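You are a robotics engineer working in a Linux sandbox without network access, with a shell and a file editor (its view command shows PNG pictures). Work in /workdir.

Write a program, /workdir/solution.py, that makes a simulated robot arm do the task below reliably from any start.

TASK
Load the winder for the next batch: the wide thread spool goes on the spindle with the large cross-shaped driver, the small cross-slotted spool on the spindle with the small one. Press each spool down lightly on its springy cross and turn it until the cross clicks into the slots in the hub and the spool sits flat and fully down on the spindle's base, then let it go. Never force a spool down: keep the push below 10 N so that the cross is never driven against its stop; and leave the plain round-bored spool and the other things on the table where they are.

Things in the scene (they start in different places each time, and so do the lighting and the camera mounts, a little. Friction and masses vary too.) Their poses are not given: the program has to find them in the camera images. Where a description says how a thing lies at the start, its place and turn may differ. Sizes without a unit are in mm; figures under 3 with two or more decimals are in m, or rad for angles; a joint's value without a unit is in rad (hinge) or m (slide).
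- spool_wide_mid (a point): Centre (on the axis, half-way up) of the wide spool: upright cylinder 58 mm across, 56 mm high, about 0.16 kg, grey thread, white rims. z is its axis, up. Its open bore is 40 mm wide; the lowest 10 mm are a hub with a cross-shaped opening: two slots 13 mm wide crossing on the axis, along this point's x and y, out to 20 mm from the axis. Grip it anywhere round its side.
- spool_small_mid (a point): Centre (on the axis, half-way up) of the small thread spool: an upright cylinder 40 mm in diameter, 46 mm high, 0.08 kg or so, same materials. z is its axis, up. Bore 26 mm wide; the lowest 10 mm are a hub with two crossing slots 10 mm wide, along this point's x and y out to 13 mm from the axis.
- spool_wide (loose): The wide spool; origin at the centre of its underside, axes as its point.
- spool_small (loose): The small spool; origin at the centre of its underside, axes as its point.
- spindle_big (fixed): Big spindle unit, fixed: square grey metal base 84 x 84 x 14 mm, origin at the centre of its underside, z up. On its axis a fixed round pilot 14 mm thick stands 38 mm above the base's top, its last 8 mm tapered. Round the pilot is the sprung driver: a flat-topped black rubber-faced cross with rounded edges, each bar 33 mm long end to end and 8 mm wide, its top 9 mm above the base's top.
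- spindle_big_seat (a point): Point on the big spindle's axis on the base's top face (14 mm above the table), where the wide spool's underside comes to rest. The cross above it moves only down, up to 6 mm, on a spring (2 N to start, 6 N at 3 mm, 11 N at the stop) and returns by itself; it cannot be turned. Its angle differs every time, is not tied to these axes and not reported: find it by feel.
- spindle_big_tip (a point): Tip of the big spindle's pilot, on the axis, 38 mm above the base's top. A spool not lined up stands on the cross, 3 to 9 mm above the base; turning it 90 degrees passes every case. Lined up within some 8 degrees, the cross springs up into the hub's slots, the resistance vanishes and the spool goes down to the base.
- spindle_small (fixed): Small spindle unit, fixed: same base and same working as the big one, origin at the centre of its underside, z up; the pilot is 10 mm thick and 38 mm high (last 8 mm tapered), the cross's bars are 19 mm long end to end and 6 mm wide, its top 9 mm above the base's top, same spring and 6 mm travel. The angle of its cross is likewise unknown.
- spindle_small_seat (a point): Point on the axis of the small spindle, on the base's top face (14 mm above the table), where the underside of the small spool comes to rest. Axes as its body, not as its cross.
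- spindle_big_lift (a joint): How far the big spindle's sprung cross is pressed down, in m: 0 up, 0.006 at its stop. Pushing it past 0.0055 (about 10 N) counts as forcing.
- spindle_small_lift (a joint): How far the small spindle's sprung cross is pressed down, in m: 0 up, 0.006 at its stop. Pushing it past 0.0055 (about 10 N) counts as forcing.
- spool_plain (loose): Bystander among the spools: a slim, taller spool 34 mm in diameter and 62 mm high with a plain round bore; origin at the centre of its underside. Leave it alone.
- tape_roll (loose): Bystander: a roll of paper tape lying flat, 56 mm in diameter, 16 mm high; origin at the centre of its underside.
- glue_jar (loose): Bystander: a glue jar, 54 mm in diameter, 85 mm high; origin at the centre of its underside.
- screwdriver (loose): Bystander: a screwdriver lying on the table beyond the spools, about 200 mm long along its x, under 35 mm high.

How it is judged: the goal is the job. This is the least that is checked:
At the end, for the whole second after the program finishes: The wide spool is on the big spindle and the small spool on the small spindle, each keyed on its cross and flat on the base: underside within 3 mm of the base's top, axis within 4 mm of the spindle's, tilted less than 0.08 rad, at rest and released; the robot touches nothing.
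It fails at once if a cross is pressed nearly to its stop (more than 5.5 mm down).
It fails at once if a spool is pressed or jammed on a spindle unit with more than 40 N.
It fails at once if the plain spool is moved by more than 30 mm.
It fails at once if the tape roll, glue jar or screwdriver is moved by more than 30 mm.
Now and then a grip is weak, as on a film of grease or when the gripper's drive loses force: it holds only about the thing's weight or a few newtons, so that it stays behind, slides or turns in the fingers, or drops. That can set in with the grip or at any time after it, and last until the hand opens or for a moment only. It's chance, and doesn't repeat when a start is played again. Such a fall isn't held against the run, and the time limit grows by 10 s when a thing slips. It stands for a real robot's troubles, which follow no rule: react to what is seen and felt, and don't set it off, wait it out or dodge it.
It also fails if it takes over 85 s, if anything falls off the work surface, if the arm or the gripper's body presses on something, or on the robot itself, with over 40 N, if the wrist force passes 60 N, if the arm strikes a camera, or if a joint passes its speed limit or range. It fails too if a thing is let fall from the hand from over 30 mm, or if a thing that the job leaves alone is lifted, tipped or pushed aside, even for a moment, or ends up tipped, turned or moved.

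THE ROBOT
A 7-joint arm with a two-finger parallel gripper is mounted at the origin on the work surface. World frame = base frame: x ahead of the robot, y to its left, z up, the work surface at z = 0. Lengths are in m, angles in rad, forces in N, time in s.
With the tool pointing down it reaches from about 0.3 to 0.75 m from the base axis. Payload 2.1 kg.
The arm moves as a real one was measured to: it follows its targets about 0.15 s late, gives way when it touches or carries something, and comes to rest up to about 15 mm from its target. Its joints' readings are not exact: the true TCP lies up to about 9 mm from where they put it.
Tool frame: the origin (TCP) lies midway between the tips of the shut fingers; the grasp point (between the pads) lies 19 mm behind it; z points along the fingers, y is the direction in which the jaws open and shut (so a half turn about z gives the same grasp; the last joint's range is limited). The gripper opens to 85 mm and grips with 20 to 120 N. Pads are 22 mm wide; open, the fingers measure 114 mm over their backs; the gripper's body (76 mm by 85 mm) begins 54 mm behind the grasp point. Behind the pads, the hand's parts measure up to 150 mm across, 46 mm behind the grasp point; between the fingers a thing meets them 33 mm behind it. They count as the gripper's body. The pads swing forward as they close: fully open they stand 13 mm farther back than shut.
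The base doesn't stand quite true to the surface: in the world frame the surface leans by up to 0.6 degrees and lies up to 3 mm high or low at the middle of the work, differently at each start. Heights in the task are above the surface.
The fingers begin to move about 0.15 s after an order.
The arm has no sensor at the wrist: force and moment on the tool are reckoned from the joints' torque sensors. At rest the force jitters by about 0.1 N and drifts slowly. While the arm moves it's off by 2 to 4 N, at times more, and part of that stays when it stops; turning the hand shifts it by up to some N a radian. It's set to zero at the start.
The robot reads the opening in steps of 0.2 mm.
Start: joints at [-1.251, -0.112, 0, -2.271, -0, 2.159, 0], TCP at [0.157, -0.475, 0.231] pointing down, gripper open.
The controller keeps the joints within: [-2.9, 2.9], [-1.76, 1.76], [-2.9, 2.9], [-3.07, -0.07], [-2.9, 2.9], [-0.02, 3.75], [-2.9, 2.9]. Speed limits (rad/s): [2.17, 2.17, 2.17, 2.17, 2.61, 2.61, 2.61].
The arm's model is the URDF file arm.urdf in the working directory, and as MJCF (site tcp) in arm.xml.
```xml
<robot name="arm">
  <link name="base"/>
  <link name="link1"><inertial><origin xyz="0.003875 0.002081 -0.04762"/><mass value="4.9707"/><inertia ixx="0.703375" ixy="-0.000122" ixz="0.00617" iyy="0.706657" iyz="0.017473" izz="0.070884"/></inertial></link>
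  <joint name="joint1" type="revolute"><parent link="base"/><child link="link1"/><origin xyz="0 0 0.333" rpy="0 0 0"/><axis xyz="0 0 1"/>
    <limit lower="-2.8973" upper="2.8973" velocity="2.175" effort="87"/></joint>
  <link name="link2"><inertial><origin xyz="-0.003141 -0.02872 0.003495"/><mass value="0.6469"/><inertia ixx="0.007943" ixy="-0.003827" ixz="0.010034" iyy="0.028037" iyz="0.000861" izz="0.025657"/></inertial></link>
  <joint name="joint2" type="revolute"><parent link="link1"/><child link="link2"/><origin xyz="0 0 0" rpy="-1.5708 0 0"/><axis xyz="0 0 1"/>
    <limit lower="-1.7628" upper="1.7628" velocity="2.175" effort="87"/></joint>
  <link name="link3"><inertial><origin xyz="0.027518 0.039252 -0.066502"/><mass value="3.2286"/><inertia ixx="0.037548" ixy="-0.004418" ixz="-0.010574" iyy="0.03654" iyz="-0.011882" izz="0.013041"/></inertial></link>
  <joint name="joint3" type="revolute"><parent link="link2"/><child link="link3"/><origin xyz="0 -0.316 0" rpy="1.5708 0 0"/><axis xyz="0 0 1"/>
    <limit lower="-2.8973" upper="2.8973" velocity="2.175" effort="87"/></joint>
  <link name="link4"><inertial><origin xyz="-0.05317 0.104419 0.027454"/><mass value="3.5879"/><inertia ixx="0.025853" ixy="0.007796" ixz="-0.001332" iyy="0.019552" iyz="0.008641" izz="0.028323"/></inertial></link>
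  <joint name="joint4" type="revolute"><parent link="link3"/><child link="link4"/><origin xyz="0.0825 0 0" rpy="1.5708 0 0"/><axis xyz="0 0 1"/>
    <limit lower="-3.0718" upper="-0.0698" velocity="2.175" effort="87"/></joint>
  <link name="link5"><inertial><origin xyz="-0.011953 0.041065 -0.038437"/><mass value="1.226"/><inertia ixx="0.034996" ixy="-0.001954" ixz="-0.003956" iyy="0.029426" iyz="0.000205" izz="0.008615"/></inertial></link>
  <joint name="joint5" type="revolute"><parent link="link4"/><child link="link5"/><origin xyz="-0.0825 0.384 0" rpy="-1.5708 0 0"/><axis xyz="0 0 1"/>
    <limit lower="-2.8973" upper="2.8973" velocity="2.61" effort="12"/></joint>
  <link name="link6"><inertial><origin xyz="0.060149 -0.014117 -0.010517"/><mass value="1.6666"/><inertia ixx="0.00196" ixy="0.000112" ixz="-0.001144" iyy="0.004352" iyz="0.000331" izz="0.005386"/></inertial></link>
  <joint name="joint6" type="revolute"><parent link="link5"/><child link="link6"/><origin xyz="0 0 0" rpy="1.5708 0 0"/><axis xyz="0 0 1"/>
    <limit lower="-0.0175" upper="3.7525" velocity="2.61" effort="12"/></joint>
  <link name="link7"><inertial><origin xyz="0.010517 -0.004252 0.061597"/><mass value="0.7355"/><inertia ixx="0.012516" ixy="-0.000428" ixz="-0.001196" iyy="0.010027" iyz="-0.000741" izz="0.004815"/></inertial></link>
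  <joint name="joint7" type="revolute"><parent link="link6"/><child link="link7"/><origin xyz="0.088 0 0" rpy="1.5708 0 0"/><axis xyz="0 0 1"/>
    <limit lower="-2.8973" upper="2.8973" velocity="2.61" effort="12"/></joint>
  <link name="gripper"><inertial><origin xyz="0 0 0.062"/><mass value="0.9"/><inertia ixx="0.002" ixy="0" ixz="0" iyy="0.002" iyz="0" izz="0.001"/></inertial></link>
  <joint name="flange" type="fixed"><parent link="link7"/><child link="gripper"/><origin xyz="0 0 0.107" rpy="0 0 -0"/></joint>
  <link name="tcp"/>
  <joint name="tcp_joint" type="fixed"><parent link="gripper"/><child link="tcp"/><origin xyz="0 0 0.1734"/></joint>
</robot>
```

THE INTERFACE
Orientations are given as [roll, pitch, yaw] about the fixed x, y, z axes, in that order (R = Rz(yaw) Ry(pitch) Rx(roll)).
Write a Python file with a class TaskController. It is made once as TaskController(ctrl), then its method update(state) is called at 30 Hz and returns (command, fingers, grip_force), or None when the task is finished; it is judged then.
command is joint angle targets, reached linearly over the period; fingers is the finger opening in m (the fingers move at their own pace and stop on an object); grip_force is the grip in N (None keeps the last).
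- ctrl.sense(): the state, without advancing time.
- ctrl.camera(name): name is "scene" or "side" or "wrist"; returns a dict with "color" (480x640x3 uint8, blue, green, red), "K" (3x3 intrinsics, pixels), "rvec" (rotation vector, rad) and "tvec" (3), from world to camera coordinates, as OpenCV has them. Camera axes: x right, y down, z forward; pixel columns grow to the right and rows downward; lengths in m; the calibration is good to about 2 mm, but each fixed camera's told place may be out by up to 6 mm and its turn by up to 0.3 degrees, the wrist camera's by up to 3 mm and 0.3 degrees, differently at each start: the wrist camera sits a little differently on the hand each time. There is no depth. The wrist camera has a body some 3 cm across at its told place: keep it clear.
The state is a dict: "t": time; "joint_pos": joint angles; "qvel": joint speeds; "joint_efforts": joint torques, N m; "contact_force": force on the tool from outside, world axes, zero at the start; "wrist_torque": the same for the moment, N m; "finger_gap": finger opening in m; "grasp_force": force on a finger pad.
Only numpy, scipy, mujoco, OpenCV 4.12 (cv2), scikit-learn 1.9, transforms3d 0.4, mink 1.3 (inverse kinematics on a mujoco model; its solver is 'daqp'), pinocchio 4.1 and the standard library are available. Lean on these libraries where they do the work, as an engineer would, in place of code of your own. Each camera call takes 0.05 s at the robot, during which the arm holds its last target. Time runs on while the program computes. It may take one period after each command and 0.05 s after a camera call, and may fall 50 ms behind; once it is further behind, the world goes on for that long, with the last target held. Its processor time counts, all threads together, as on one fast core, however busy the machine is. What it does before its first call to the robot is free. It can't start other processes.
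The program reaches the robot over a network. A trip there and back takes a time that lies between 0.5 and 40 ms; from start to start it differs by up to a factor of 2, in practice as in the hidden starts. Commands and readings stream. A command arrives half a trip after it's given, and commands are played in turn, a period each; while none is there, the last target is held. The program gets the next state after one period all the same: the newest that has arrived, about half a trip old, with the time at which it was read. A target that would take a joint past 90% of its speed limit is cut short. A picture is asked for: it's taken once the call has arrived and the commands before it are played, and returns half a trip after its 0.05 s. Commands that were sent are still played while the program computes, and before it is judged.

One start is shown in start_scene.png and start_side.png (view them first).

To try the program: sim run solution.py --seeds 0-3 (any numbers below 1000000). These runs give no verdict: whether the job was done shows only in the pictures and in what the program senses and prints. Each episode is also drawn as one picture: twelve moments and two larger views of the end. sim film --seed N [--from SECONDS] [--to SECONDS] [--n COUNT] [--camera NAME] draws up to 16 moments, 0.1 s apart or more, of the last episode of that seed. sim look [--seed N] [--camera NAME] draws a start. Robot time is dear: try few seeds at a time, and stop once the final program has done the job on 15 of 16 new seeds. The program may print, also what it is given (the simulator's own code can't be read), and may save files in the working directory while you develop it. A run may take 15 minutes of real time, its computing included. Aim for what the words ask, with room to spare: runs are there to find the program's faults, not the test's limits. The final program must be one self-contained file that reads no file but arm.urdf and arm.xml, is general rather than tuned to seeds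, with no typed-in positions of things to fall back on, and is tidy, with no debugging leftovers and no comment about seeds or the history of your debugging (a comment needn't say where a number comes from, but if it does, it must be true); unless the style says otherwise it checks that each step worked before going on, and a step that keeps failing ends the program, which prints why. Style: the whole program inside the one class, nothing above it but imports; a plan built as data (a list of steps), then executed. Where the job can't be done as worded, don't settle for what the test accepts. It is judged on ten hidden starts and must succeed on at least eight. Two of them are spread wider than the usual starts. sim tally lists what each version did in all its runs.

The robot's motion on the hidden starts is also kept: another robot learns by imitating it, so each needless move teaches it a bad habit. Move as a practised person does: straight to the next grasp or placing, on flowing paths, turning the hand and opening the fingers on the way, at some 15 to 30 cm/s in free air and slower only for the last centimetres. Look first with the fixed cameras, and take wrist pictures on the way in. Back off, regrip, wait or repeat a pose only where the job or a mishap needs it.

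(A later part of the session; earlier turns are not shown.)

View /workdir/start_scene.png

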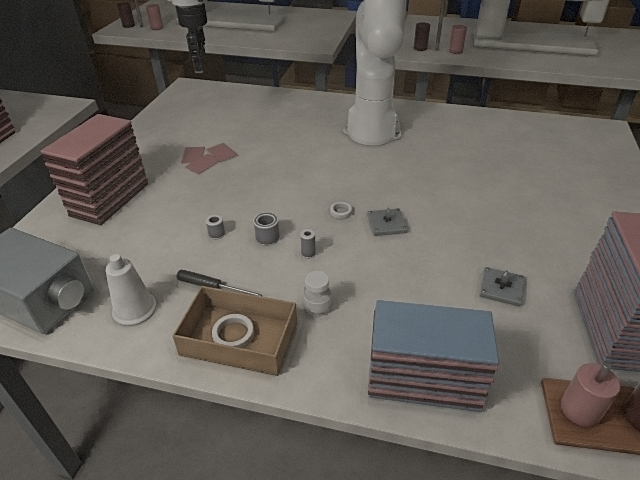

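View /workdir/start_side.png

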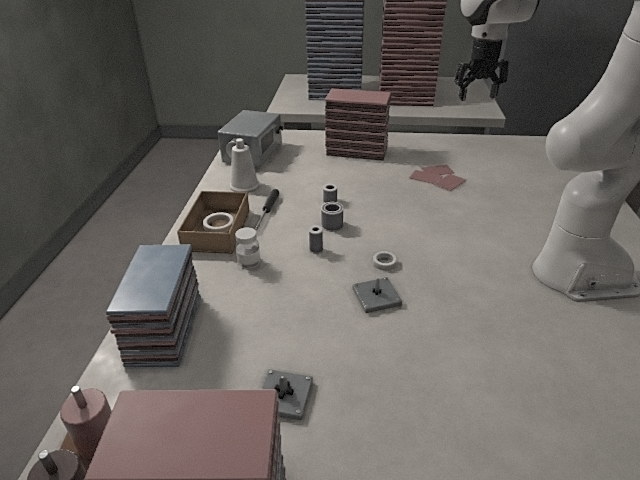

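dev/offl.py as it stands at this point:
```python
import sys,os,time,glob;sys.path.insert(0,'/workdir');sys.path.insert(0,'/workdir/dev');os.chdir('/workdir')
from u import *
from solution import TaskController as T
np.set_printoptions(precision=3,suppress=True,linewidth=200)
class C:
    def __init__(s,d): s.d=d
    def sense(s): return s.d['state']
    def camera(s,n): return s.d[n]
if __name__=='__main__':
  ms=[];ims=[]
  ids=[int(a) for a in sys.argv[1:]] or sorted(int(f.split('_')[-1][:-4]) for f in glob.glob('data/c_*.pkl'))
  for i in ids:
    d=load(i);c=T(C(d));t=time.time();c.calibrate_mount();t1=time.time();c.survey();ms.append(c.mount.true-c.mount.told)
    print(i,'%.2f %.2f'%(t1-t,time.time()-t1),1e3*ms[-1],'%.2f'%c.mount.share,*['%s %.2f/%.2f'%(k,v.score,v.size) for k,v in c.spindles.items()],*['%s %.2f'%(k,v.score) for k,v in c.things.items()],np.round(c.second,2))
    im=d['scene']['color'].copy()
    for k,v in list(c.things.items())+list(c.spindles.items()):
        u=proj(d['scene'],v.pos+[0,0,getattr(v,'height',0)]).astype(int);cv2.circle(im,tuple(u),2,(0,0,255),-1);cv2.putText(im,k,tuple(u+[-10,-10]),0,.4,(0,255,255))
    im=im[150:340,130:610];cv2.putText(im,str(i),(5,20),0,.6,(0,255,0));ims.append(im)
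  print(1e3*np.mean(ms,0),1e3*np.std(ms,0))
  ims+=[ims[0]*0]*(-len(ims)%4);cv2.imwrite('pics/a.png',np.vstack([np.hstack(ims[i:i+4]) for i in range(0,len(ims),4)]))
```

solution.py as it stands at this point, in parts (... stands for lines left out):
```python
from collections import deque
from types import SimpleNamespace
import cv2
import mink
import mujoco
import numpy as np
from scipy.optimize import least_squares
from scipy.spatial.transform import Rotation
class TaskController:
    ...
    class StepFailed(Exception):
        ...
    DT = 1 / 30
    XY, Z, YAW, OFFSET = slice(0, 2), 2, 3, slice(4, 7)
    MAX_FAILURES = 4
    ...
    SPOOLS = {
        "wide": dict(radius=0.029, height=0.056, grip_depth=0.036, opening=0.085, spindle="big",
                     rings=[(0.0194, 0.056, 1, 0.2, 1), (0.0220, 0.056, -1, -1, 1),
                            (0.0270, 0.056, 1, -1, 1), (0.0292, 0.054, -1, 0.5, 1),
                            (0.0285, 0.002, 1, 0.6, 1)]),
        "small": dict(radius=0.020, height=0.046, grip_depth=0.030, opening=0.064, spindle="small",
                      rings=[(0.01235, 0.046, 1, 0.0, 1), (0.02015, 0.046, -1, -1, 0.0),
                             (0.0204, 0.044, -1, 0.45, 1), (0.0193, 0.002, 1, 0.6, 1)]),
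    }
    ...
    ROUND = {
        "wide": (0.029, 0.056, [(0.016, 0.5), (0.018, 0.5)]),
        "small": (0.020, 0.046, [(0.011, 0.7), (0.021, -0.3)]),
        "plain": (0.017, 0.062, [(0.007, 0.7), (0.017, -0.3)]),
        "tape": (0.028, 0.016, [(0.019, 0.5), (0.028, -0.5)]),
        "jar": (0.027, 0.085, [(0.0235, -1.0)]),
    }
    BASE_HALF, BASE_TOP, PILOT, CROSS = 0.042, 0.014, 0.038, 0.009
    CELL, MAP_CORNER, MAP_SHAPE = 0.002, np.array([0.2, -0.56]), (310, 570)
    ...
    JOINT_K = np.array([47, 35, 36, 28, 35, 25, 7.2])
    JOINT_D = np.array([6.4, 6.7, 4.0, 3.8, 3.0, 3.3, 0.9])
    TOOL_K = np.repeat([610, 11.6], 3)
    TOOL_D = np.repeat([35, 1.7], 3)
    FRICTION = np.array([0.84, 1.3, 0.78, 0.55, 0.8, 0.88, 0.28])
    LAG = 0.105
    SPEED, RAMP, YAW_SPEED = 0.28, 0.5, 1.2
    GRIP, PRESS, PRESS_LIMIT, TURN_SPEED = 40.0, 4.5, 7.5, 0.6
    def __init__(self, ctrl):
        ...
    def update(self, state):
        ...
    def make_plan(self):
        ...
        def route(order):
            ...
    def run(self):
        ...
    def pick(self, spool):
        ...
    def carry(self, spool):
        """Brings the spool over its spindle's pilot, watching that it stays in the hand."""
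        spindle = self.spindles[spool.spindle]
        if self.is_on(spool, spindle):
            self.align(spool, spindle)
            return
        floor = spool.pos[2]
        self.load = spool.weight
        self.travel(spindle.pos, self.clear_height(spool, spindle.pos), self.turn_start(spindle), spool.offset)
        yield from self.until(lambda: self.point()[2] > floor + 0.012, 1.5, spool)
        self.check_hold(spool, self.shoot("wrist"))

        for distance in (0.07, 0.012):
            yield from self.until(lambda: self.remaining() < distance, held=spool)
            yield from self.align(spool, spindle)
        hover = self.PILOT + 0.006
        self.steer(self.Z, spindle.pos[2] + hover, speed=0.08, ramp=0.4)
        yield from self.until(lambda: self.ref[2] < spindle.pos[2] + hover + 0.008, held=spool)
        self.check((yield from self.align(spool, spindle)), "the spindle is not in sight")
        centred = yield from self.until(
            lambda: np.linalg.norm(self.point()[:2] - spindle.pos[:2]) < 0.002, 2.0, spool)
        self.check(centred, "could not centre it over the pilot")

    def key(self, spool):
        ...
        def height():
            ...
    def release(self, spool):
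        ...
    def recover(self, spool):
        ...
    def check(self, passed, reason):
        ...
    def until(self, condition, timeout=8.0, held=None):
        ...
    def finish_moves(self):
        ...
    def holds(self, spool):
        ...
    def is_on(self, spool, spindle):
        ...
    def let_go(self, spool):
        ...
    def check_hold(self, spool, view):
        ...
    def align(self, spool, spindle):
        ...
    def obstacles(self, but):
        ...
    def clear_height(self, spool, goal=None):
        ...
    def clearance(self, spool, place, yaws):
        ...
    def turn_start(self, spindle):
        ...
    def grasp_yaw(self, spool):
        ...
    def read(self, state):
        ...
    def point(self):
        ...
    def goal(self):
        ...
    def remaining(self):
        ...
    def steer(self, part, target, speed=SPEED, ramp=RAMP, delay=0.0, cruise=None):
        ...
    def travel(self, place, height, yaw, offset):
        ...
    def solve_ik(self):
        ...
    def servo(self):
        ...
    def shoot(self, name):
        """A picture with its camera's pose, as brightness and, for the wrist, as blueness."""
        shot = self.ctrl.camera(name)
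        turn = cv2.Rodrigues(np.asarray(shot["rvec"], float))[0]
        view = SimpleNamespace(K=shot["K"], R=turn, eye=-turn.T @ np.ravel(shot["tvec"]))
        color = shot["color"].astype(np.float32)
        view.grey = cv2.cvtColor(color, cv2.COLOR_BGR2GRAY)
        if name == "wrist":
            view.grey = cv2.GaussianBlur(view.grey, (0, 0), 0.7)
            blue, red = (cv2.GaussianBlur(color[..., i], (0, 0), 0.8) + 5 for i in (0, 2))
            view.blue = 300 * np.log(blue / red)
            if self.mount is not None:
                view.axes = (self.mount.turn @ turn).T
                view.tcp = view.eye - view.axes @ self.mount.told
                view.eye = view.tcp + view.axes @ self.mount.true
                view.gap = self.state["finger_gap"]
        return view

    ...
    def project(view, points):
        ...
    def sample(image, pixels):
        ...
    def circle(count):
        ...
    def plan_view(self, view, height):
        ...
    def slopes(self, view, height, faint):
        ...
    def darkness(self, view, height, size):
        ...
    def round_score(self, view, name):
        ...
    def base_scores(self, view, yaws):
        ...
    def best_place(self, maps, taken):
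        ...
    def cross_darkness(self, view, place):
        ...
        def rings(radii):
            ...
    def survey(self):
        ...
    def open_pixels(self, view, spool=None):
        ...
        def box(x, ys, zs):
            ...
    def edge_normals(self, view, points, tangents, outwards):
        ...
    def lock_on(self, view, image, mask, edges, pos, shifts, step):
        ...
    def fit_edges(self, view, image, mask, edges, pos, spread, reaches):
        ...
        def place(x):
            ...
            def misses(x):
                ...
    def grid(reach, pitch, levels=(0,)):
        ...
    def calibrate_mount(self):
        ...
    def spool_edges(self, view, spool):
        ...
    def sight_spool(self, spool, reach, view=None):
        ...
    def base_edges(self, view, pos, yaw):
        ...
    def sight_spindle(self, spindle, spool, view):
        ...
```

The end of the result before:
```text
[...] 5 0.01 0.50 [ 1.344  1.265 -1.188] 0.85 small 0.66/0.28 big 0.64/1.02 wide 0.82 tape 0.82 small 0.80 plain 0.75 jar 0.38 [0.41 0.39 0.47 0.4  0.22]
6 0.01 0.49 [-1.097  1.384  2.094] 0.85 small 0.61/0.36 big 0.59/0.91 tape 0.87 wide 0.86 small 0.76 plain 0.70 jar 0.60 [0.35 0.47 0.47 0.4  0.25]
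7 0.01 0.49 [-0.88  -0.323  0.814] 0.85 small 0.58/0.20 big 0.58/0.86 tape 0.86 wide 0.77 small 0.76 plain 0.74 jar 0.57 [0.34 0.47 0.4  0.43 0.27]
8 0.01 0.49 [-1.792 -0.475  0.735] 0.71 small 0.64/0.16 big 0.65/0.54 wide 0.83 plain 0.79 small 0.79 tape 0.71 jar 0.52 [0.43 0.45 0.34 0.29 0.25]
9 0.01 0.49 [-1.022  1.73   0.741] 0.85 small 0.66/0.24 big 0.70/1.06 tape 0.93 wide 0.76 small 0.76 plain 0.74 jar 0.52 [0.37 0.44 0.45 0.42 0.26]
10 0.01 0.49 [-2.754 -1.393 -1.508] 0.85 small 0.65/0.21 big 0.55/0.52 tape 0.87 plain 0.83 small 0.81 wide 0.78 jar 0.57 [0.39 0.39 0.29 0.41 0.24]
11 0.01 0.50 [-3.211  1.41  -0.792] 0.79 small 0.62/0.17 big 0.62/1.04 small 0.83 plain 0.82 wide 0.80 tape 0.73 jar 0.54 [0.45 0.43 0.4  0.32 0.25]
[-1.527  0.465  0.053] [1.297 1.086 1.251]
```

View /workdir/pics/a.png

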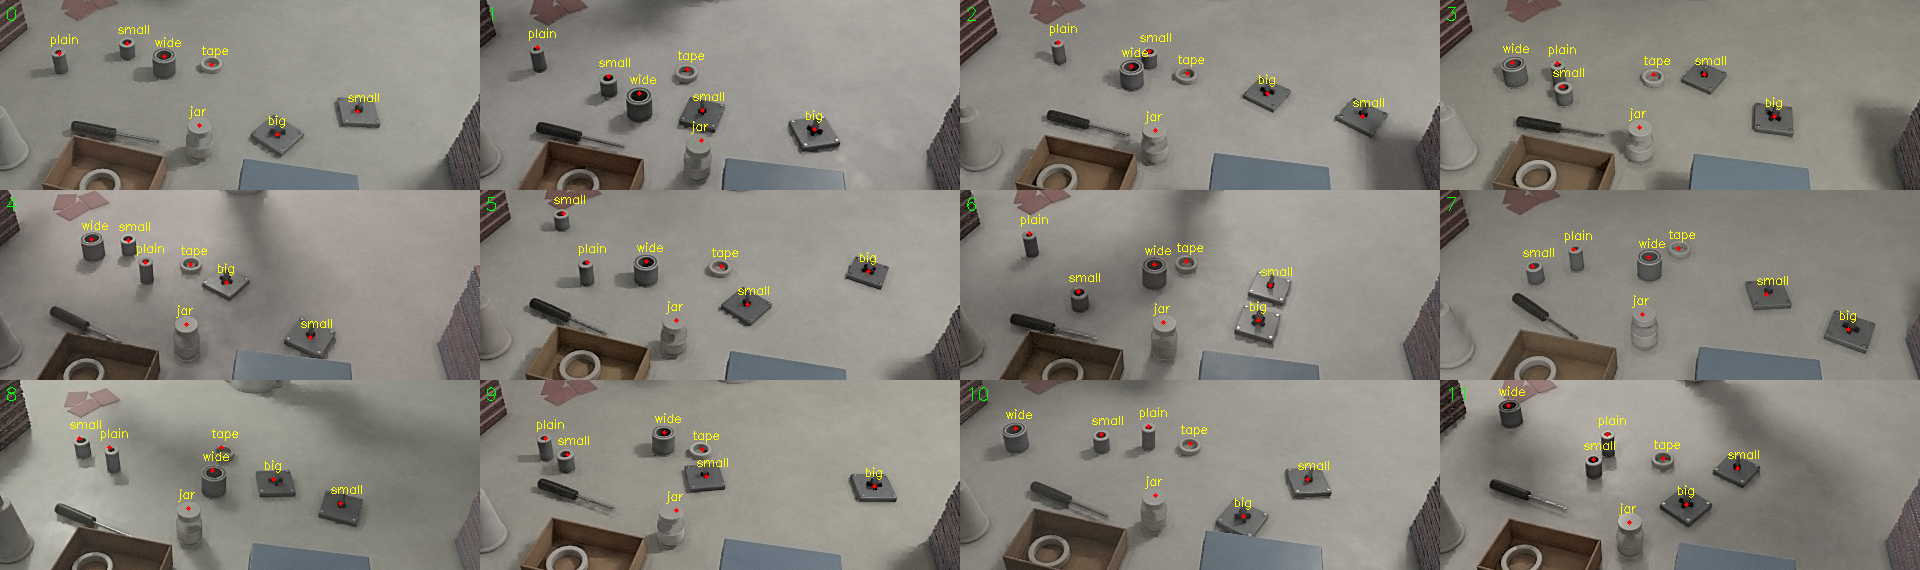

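```bash
cd /workdir/dev; cat > lsim.py <<'E'
from offl import *
class Arm:
    def __init__(s,fs=1,delay=.074,seed=0):
        r=np.random.default_rng(seed)
        s.m=mujoco.MjModel.from_xml_path('arm.xml');s.m.opt.gravity[:]=0;s.m.opt.timestep=1/600;s.m.opt.noslip_iterations=5;s.d=mujoco.MjData(s.m)
        s.m.dof_frictionloss[:]=T.FRICTION*fs*r.uniform(.85,1.15,7);s.bias=r.normal(0,.3,7)*T.FRICTION;s.delay=delay
        s.d.qpos[:]=[-1.251,-.112,0,-2.271,0,2.159,0];s.ts=[0];s.qs=[s.d.qpos.copy()];s.J=np.zeros((6,7));s.t=0
    def sense(s): return dict(t=s.t,joint_pos=s.d.qpos.copy(),qvel=s.d.qvel.copy(),contact_force=np.zeros(3),finger_gap=.085)
    def step(s,q):
        s.ts.append(s.t+1/30);s.qs.append(q);Q=np.array(s.qs[-10:]);ts=s.ts[-10:]
        for _ in range(20):
            u=np.array([np.interp(s.t-s.delay,ts,Q[:,j]) for j in range(7)]);mujoco.mj_step1(s.m,s.d);mujoco.mj_jacSite(s.m,s.d,s.J[:3],s.J[3:],0);J=s.J
            e=u-s.d.qpos;v=s.d.qvel;s.d.qfrc_applied[:]=T.JOINT_K*e-T.JOINT_D*v+J.T@(T.TOOL_K*(J@e)-T.TOOL_D*(J@v))+s.bias;mujoco.mj_step2(s.m,s.d);s.t+=1/600
def job(c,a):
    def pic():
        for _ in range(2): a.step(a.qs[-1])
    for p,y in(((.5,-.2),-.5),((.6,.25),-.3)):
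        c.travel(np.array(p),.1,y,np.array([0,0,.02]));yield from c.until(lambda:c.remaining()<.04);pic()
        c.steer(c.XY,np.add(p,[.012,-.008]),ramp=.4);c.steer(2,0,speed=.12,ramp=.45);yield from c.until(lambda:c.ref[2]<.05);pic()
        c.steer(c.XY,np.add(p,[.0105,-.007]),ramp=.3);yield from c.finish_moves()
        for _ in range(30): yield
        c.steer(c.XY,np.add(p,[.012,-.008]),ramp=.3);c.steer(2,-.012,speed=.012,ramp=.2)
        for _ in range(60): yield
pan=[]
for k,(fs,dl) in enumerate(((1,.074),(.7,.09),(1.4,.06))):
    a=Arm(fs,dl,k);c=T(a);c.job=job(c,a);L=[];t0=time.time()
    while (r:=c.update(a.sense())) is not None:
        L.append((a.t,c.point(),c.ref[:3].copy(),c.goal()[:3],r[0]-c.history[-1][1]));a.step(r[0])
    t,p,ref,g,off=map(np.array,zip(*L));t=t;rd=np.array([np.interp(t-.105,t,ref[:,j]) for j in range(3)]).T
    pan+=[('err',np.clip(1e3*(p-rd),-6,6)[:290]),('off',off[:290]*1e3)]
plot(t[:290],pan,'pics/a.png')
E
python lsim.py
```

View /workdir/pics/a.png

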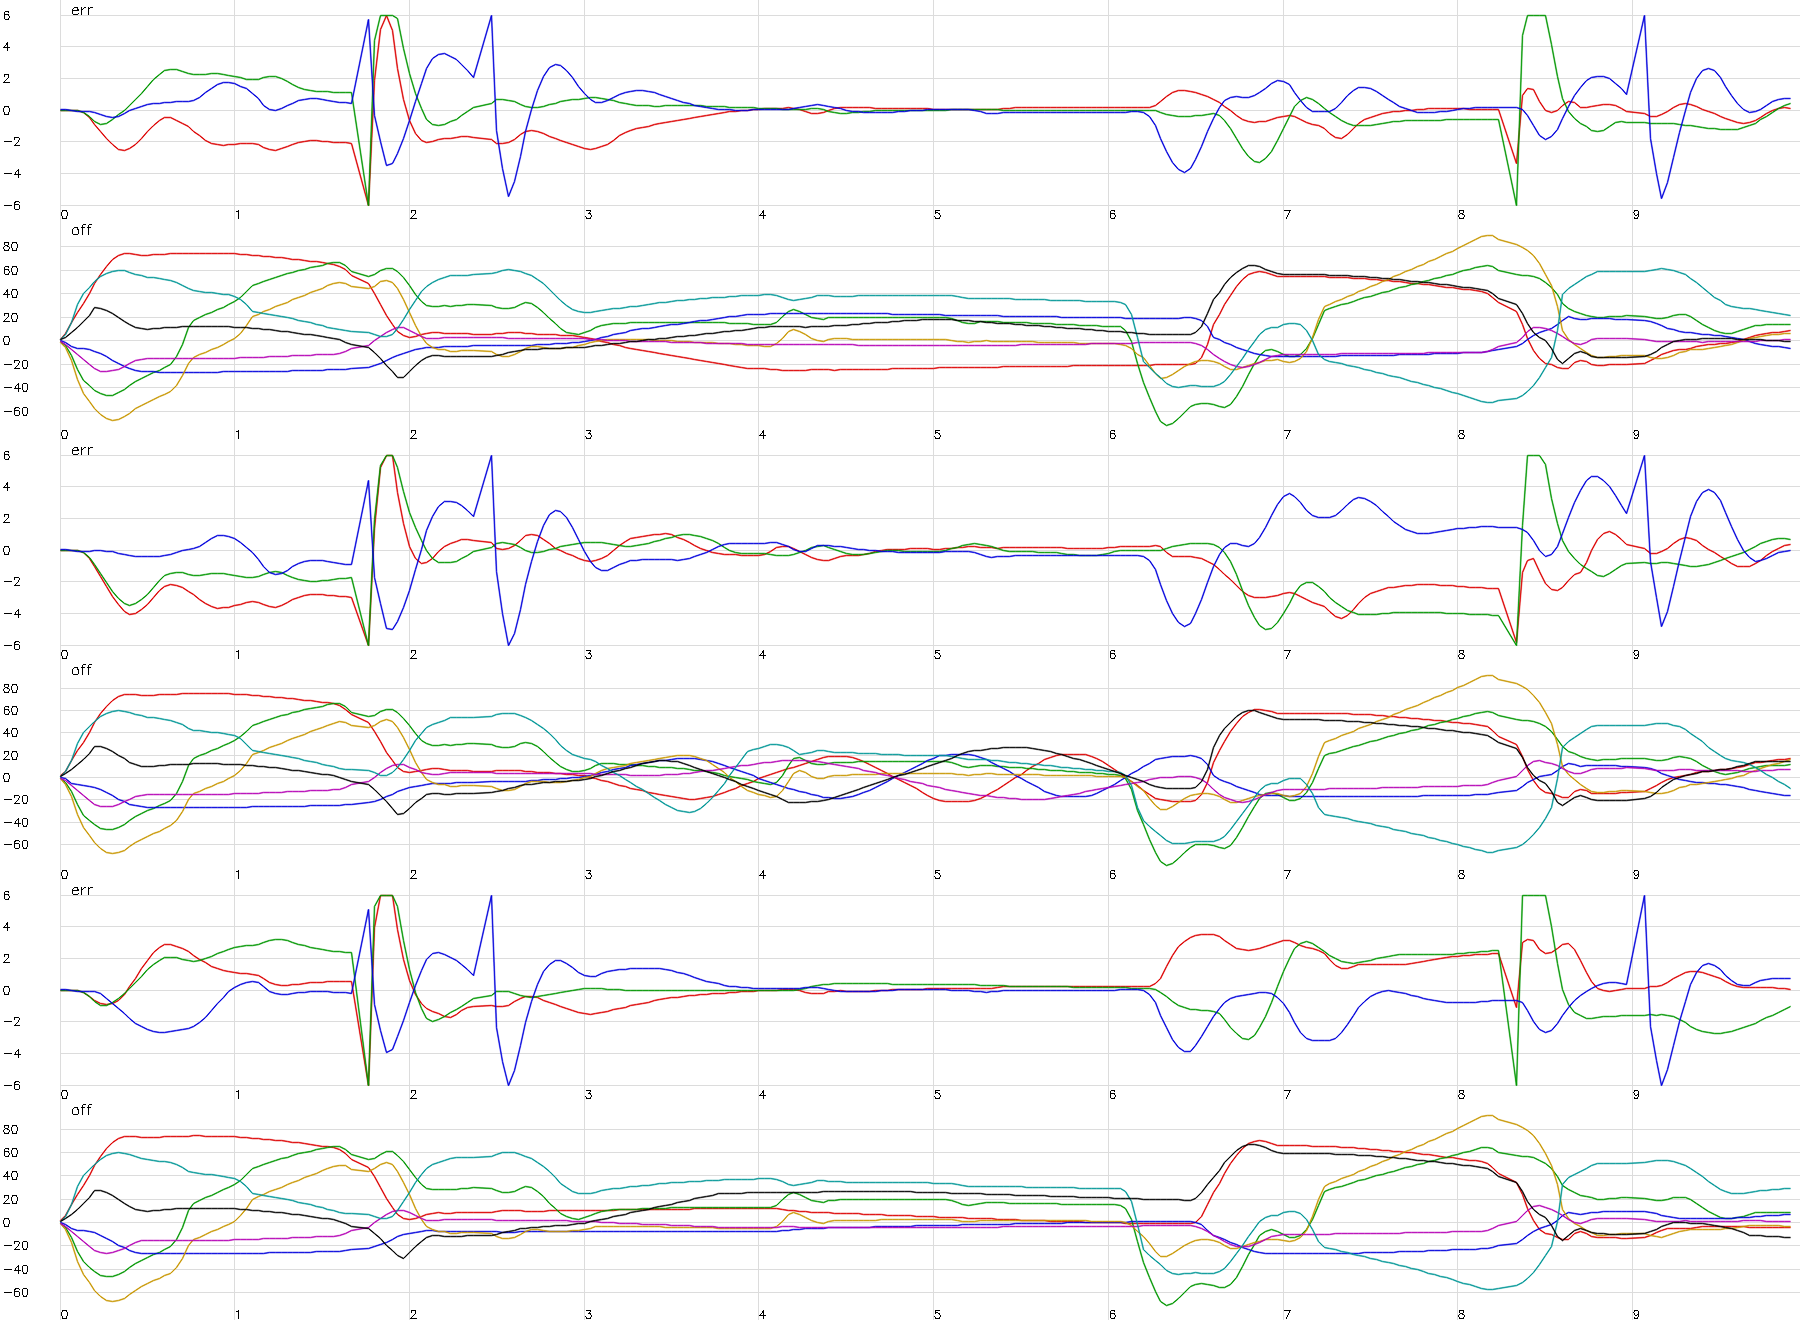

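```bash
cd /workdir; python - <<'E'
s=open('solution.py').read()
s=s.replace("            self.align(spool, spindle)\n            return","            yield from self.align(spool, spindle)\n            return")
s=s.replace("""        shot = self.ctrl.camera(name)
""","""        shot = self.ctrl.camera(name)
        self.read(self.ctrl.sense())
""")
open('solution.py','w').write(s)
E
cat > dev/tail.py <<'E'


import pickle, time, traceback
_Base = TaskController
class _Spy:
    def __init__(s, c): s.c=c; s.shots=[]
    def sense(s): return s.c.sense()
    def camera(s, n):
        r=s.c.camera(n); s.shots.append((n,r,s.c.sense())); return r
class TaskController(_Base):
    def __init__(s, ctrl):
        s.L=[];s.F=[];s.E=[];s.spy=_Spy(ctrl);super().__init__(s.spy)
    def fit_edges(s, view, image, mask, edges, pos, spread, reaches):
        r=super().fit_edges(view,image,mask,edges,pos,spread,reaches)
        import sys
        who=sys._getframe(1).f_code.co_name
        s.F.append(dict(who=who,k=len(s.spy.shots)-1,t=s.state['t'],pos=r[0],turn=r[1],share=r[2],pts=r[0]+edges[0]@cv2.Rodrigues(r[1])[0].T,
            view={k:v for k,v in vars(view).items() if k in('K','R','eye','tcp','axes','gap')},mask=np.packbits(mask>0)))
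        return r
    def update(s, st):
        try: r=super().update(st)
        except Exception: traceback.print_exc(); print(traceback.format_exc()); r=None
        g=s.job;names=[];loc={}
        while g is not None and g.gi_frame is not None:
            names.append(g.gi_code.co_name);loc.update({k:float(v) for k,v in g.gi_frame.f_locals.items() if isinstance(v,(float,np.floating))})
            sp=g.gi_frame.f_locals.get('spool')
            if sp is not None: loc['seat']=s.spindles[sp.spindle].pos.copy();loc['name']=sp.name
            g=g.gi_yieldfrom
        s.L.append(dict(s.state,ref=s.ref.copy(),point=s.point(),cmd=None if r is None else r[0],step=names[1] if len(names)>1 else '',loc=loc,opening=s.opening))
        if r is None:
            key=int(s.spy.shots[0][1]['color'].astype(int).sum());print('KEY',key)
            pickle.dump(dict(L=s.L,F=s.F,shots=s.spy.shots,things={k:vars(v) for k,v in s.things.items()},spindles={k:vars(v) for k,v in s.spindles.items()},mount=vars(s.mount)),open(f'data/run_{key}.pkl','wb'))
        return r
E
cat > dev/go.py <<'E'
import sys,subprocess,re,os,pickle
os.chdir('/workdir')
open('dev/logged.py','w').write(open('solution.py').read()+open('dev/tail.py').read()+(open(sys.argv[2]).read() if len(sys.argv)>2 else ''))
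o=subprocess.run(['sim','run','dev/logged.py','--seeds',sys.argv[1]],capture_output=True,text=True);t=o.stdout+o.stderr
for blk in re.split(r'(?m)^(?=seed \d+:)',t):
    m=re.match(r'seed (\d+):',blk);k=re.search(r'KEY (\d+)',blk)
    if m and k:
        s=m[1];os.rename(f'data/run_{k[1]}.pkl',f'data/r_{s}.pkl');R=pickle.load(open(f'data/r_{s}.pkl','rb'))
        d={}
        for n,r,st in R['shots'][:3]: d[n]=r
        d['state']=R['shots'][0][2];pickle.dump(d,open(f'data/c_{s}.pkl','wb'))
print(re.sub(r'\s+KEY \d+','',t))
E
cat > dev/show.py <<'E'
from offl import *
s=sys.argv[1];R=pickle.load(open(f'data/r_{s}.pkl','rb'));L=R['L']
if len(sys.argv)>2: L=[l for l in L if float(sys.argv[2])<=l['t']<=float(sys.argv[3])]
A={k:np.array([l[k] for l in L]) for k in('t','ref','point','contact_force','wrist_torque','finger_gap','grasp_force','joint_pos')};t=A['t']
last=None
for l in L:
    if l['step']!=last: last=l['step'];print('%.2f'%l['t'],last,l['loc'].get('name'),end=' | ')
print()
seat=np.array([l['loc'].get('seat',np.zeros(3)) for l in L]);rd=np.array([np.interp(t-.105,t,A['ref'][:,j]) for j in range(4)]).T
yaw=np.array([np.arctan2(*fk(q)[1][1::-1,0]) for q in A['joint_pos']])
plot(t,[('track mm',np.clip(1e3*(A['point']-rd[:,:3]),-7,7)),('to seat',np.clip(1e3*(A['point']-seat),-5,16)),('Fz, est',np.c_[A['contact_force'][:,2],[l['loc'].get('force',0) for l in L]]),('Fxy',A['contact_force'][:,:2]),('Mz',A['wrist_torque'][:,2]),('yaw',np.c_[A['ref'][:,3],yaw]),('gap,grip',np.c_[A['finger_gap']*1e3,A['grasp_force']]),('speed,z',np.c_[np.linalg.norm(np.gradient(A['point'],t,axis=0),axis=1),A['point'][:,2]])],'pics/a.png',H=200)
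ims={}
for f in R['F']:
    if not t[0]-.1<=f['t']<=t[-1]+.1: continue
    v=f['view'];k=f['k']
    if k not in ims: ims[k]=cv2.convertScaleAbs(R['shots'][k][1]['color'],alpha=1.3);cv2.putText(ims[k],'%.2f'%f['t'],(150,110),0,.6,(0,0,255),2)
    m=np.unpackbits(f['mask']).reshape(480,640);cv2.drawContours(ims[k],cv2.findContours(m,cv2.RETR_LIST,cv2.CHAIN_APPROX_SIMPLE)[0],-1,(255,100,0))
    X=(f['pts']-v['eye'])@(v['K']@v['R']).T
    for u in (X[:,:2]/X[:,2:]).round().astype(int):
        if 0<=u[0]<640 and 0<=u[1]<480: ims[k][u[1],u[0]]=(0,0,255)
    print('%.2f %-14s'%(f['t'],f['who']),(1e3*f['pos']).round(1),(1e3*f['turn']).round(0),'%.2f'%f['share'],(1e3*v['axes'].T@(f['pos']-v['tcp'])).round(1) if 'tcp' in v else '')
ims=[i[80:,120:600] for i in ims.values()];ims+=[ims[0]*0]*(-len(ims)%4);cv2.imwrite('pics/b.png',np.vstack([np.hstack(ims[i:i+4]) for i in range(0,len(ims),4)]))
E
python dev/go.py 0; python dev/show.py 0
```

View /workdir/pics/a.png

View /workdir/pics/b.png

```text
seed 0: ran (6.59 s, 0.47 s of it while the program computed)
  peaks (forces smoothed over 0.04 s; joint_speed as a share of its limit): {'wrist_N': 3.85, 'joint_speed': 0.28}
  printed:
    carry small spool: it slid in the fingers
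    pick small spool: lost sight of it
    pick small spool: lost sight of it
    pick small spool: lost sight of it
    Stopped: the small spool keeps failing: lost sight of it
seed 0 drawn, picture: /workdir/pics/film_14_0.png
1 run

0.19 pick small | 3.72 carry small | 4.12 recover small | 4.52 pick small | 5.28  None | 
2.12 sight_spool    [ 442.  -249.7    3.3] [-13.  -7.  -0.] 1.00 [ 42.6 -37.3 115.1]
2.75 sight_spool    [ 442.6 -248.8    2.3] [-17.   3.  -0.] 1.00 [ 2.9 -1.5 66.1]
4.12 sight_spool    [ 450.2 -251.2   13.7] [-4. -7.  0.] 1.00 [ 2.3 -0.5 20.8]
4.45 sight_spool    [ 439.6 -247.7    8.3] [10.  0. -0.] 1.00 [ 2.5  1.8 51.2]
4.52 sight_spool    [ 437.7 -247.2   14.6] [ -1. -17.  -0.] 0.32 [ 2.3  2.2 38.7]
4.92 sight_spool    [ 439.6 -254.2   -0.7] [0. 0. 0.] 0.00 [ 0.8  6.7 48.7]
5.28 sight_spool    [ 436.6 -244.7    8.3] [0. 0. 0.] 0.00 [-4.5 -2.8 38.4]
```

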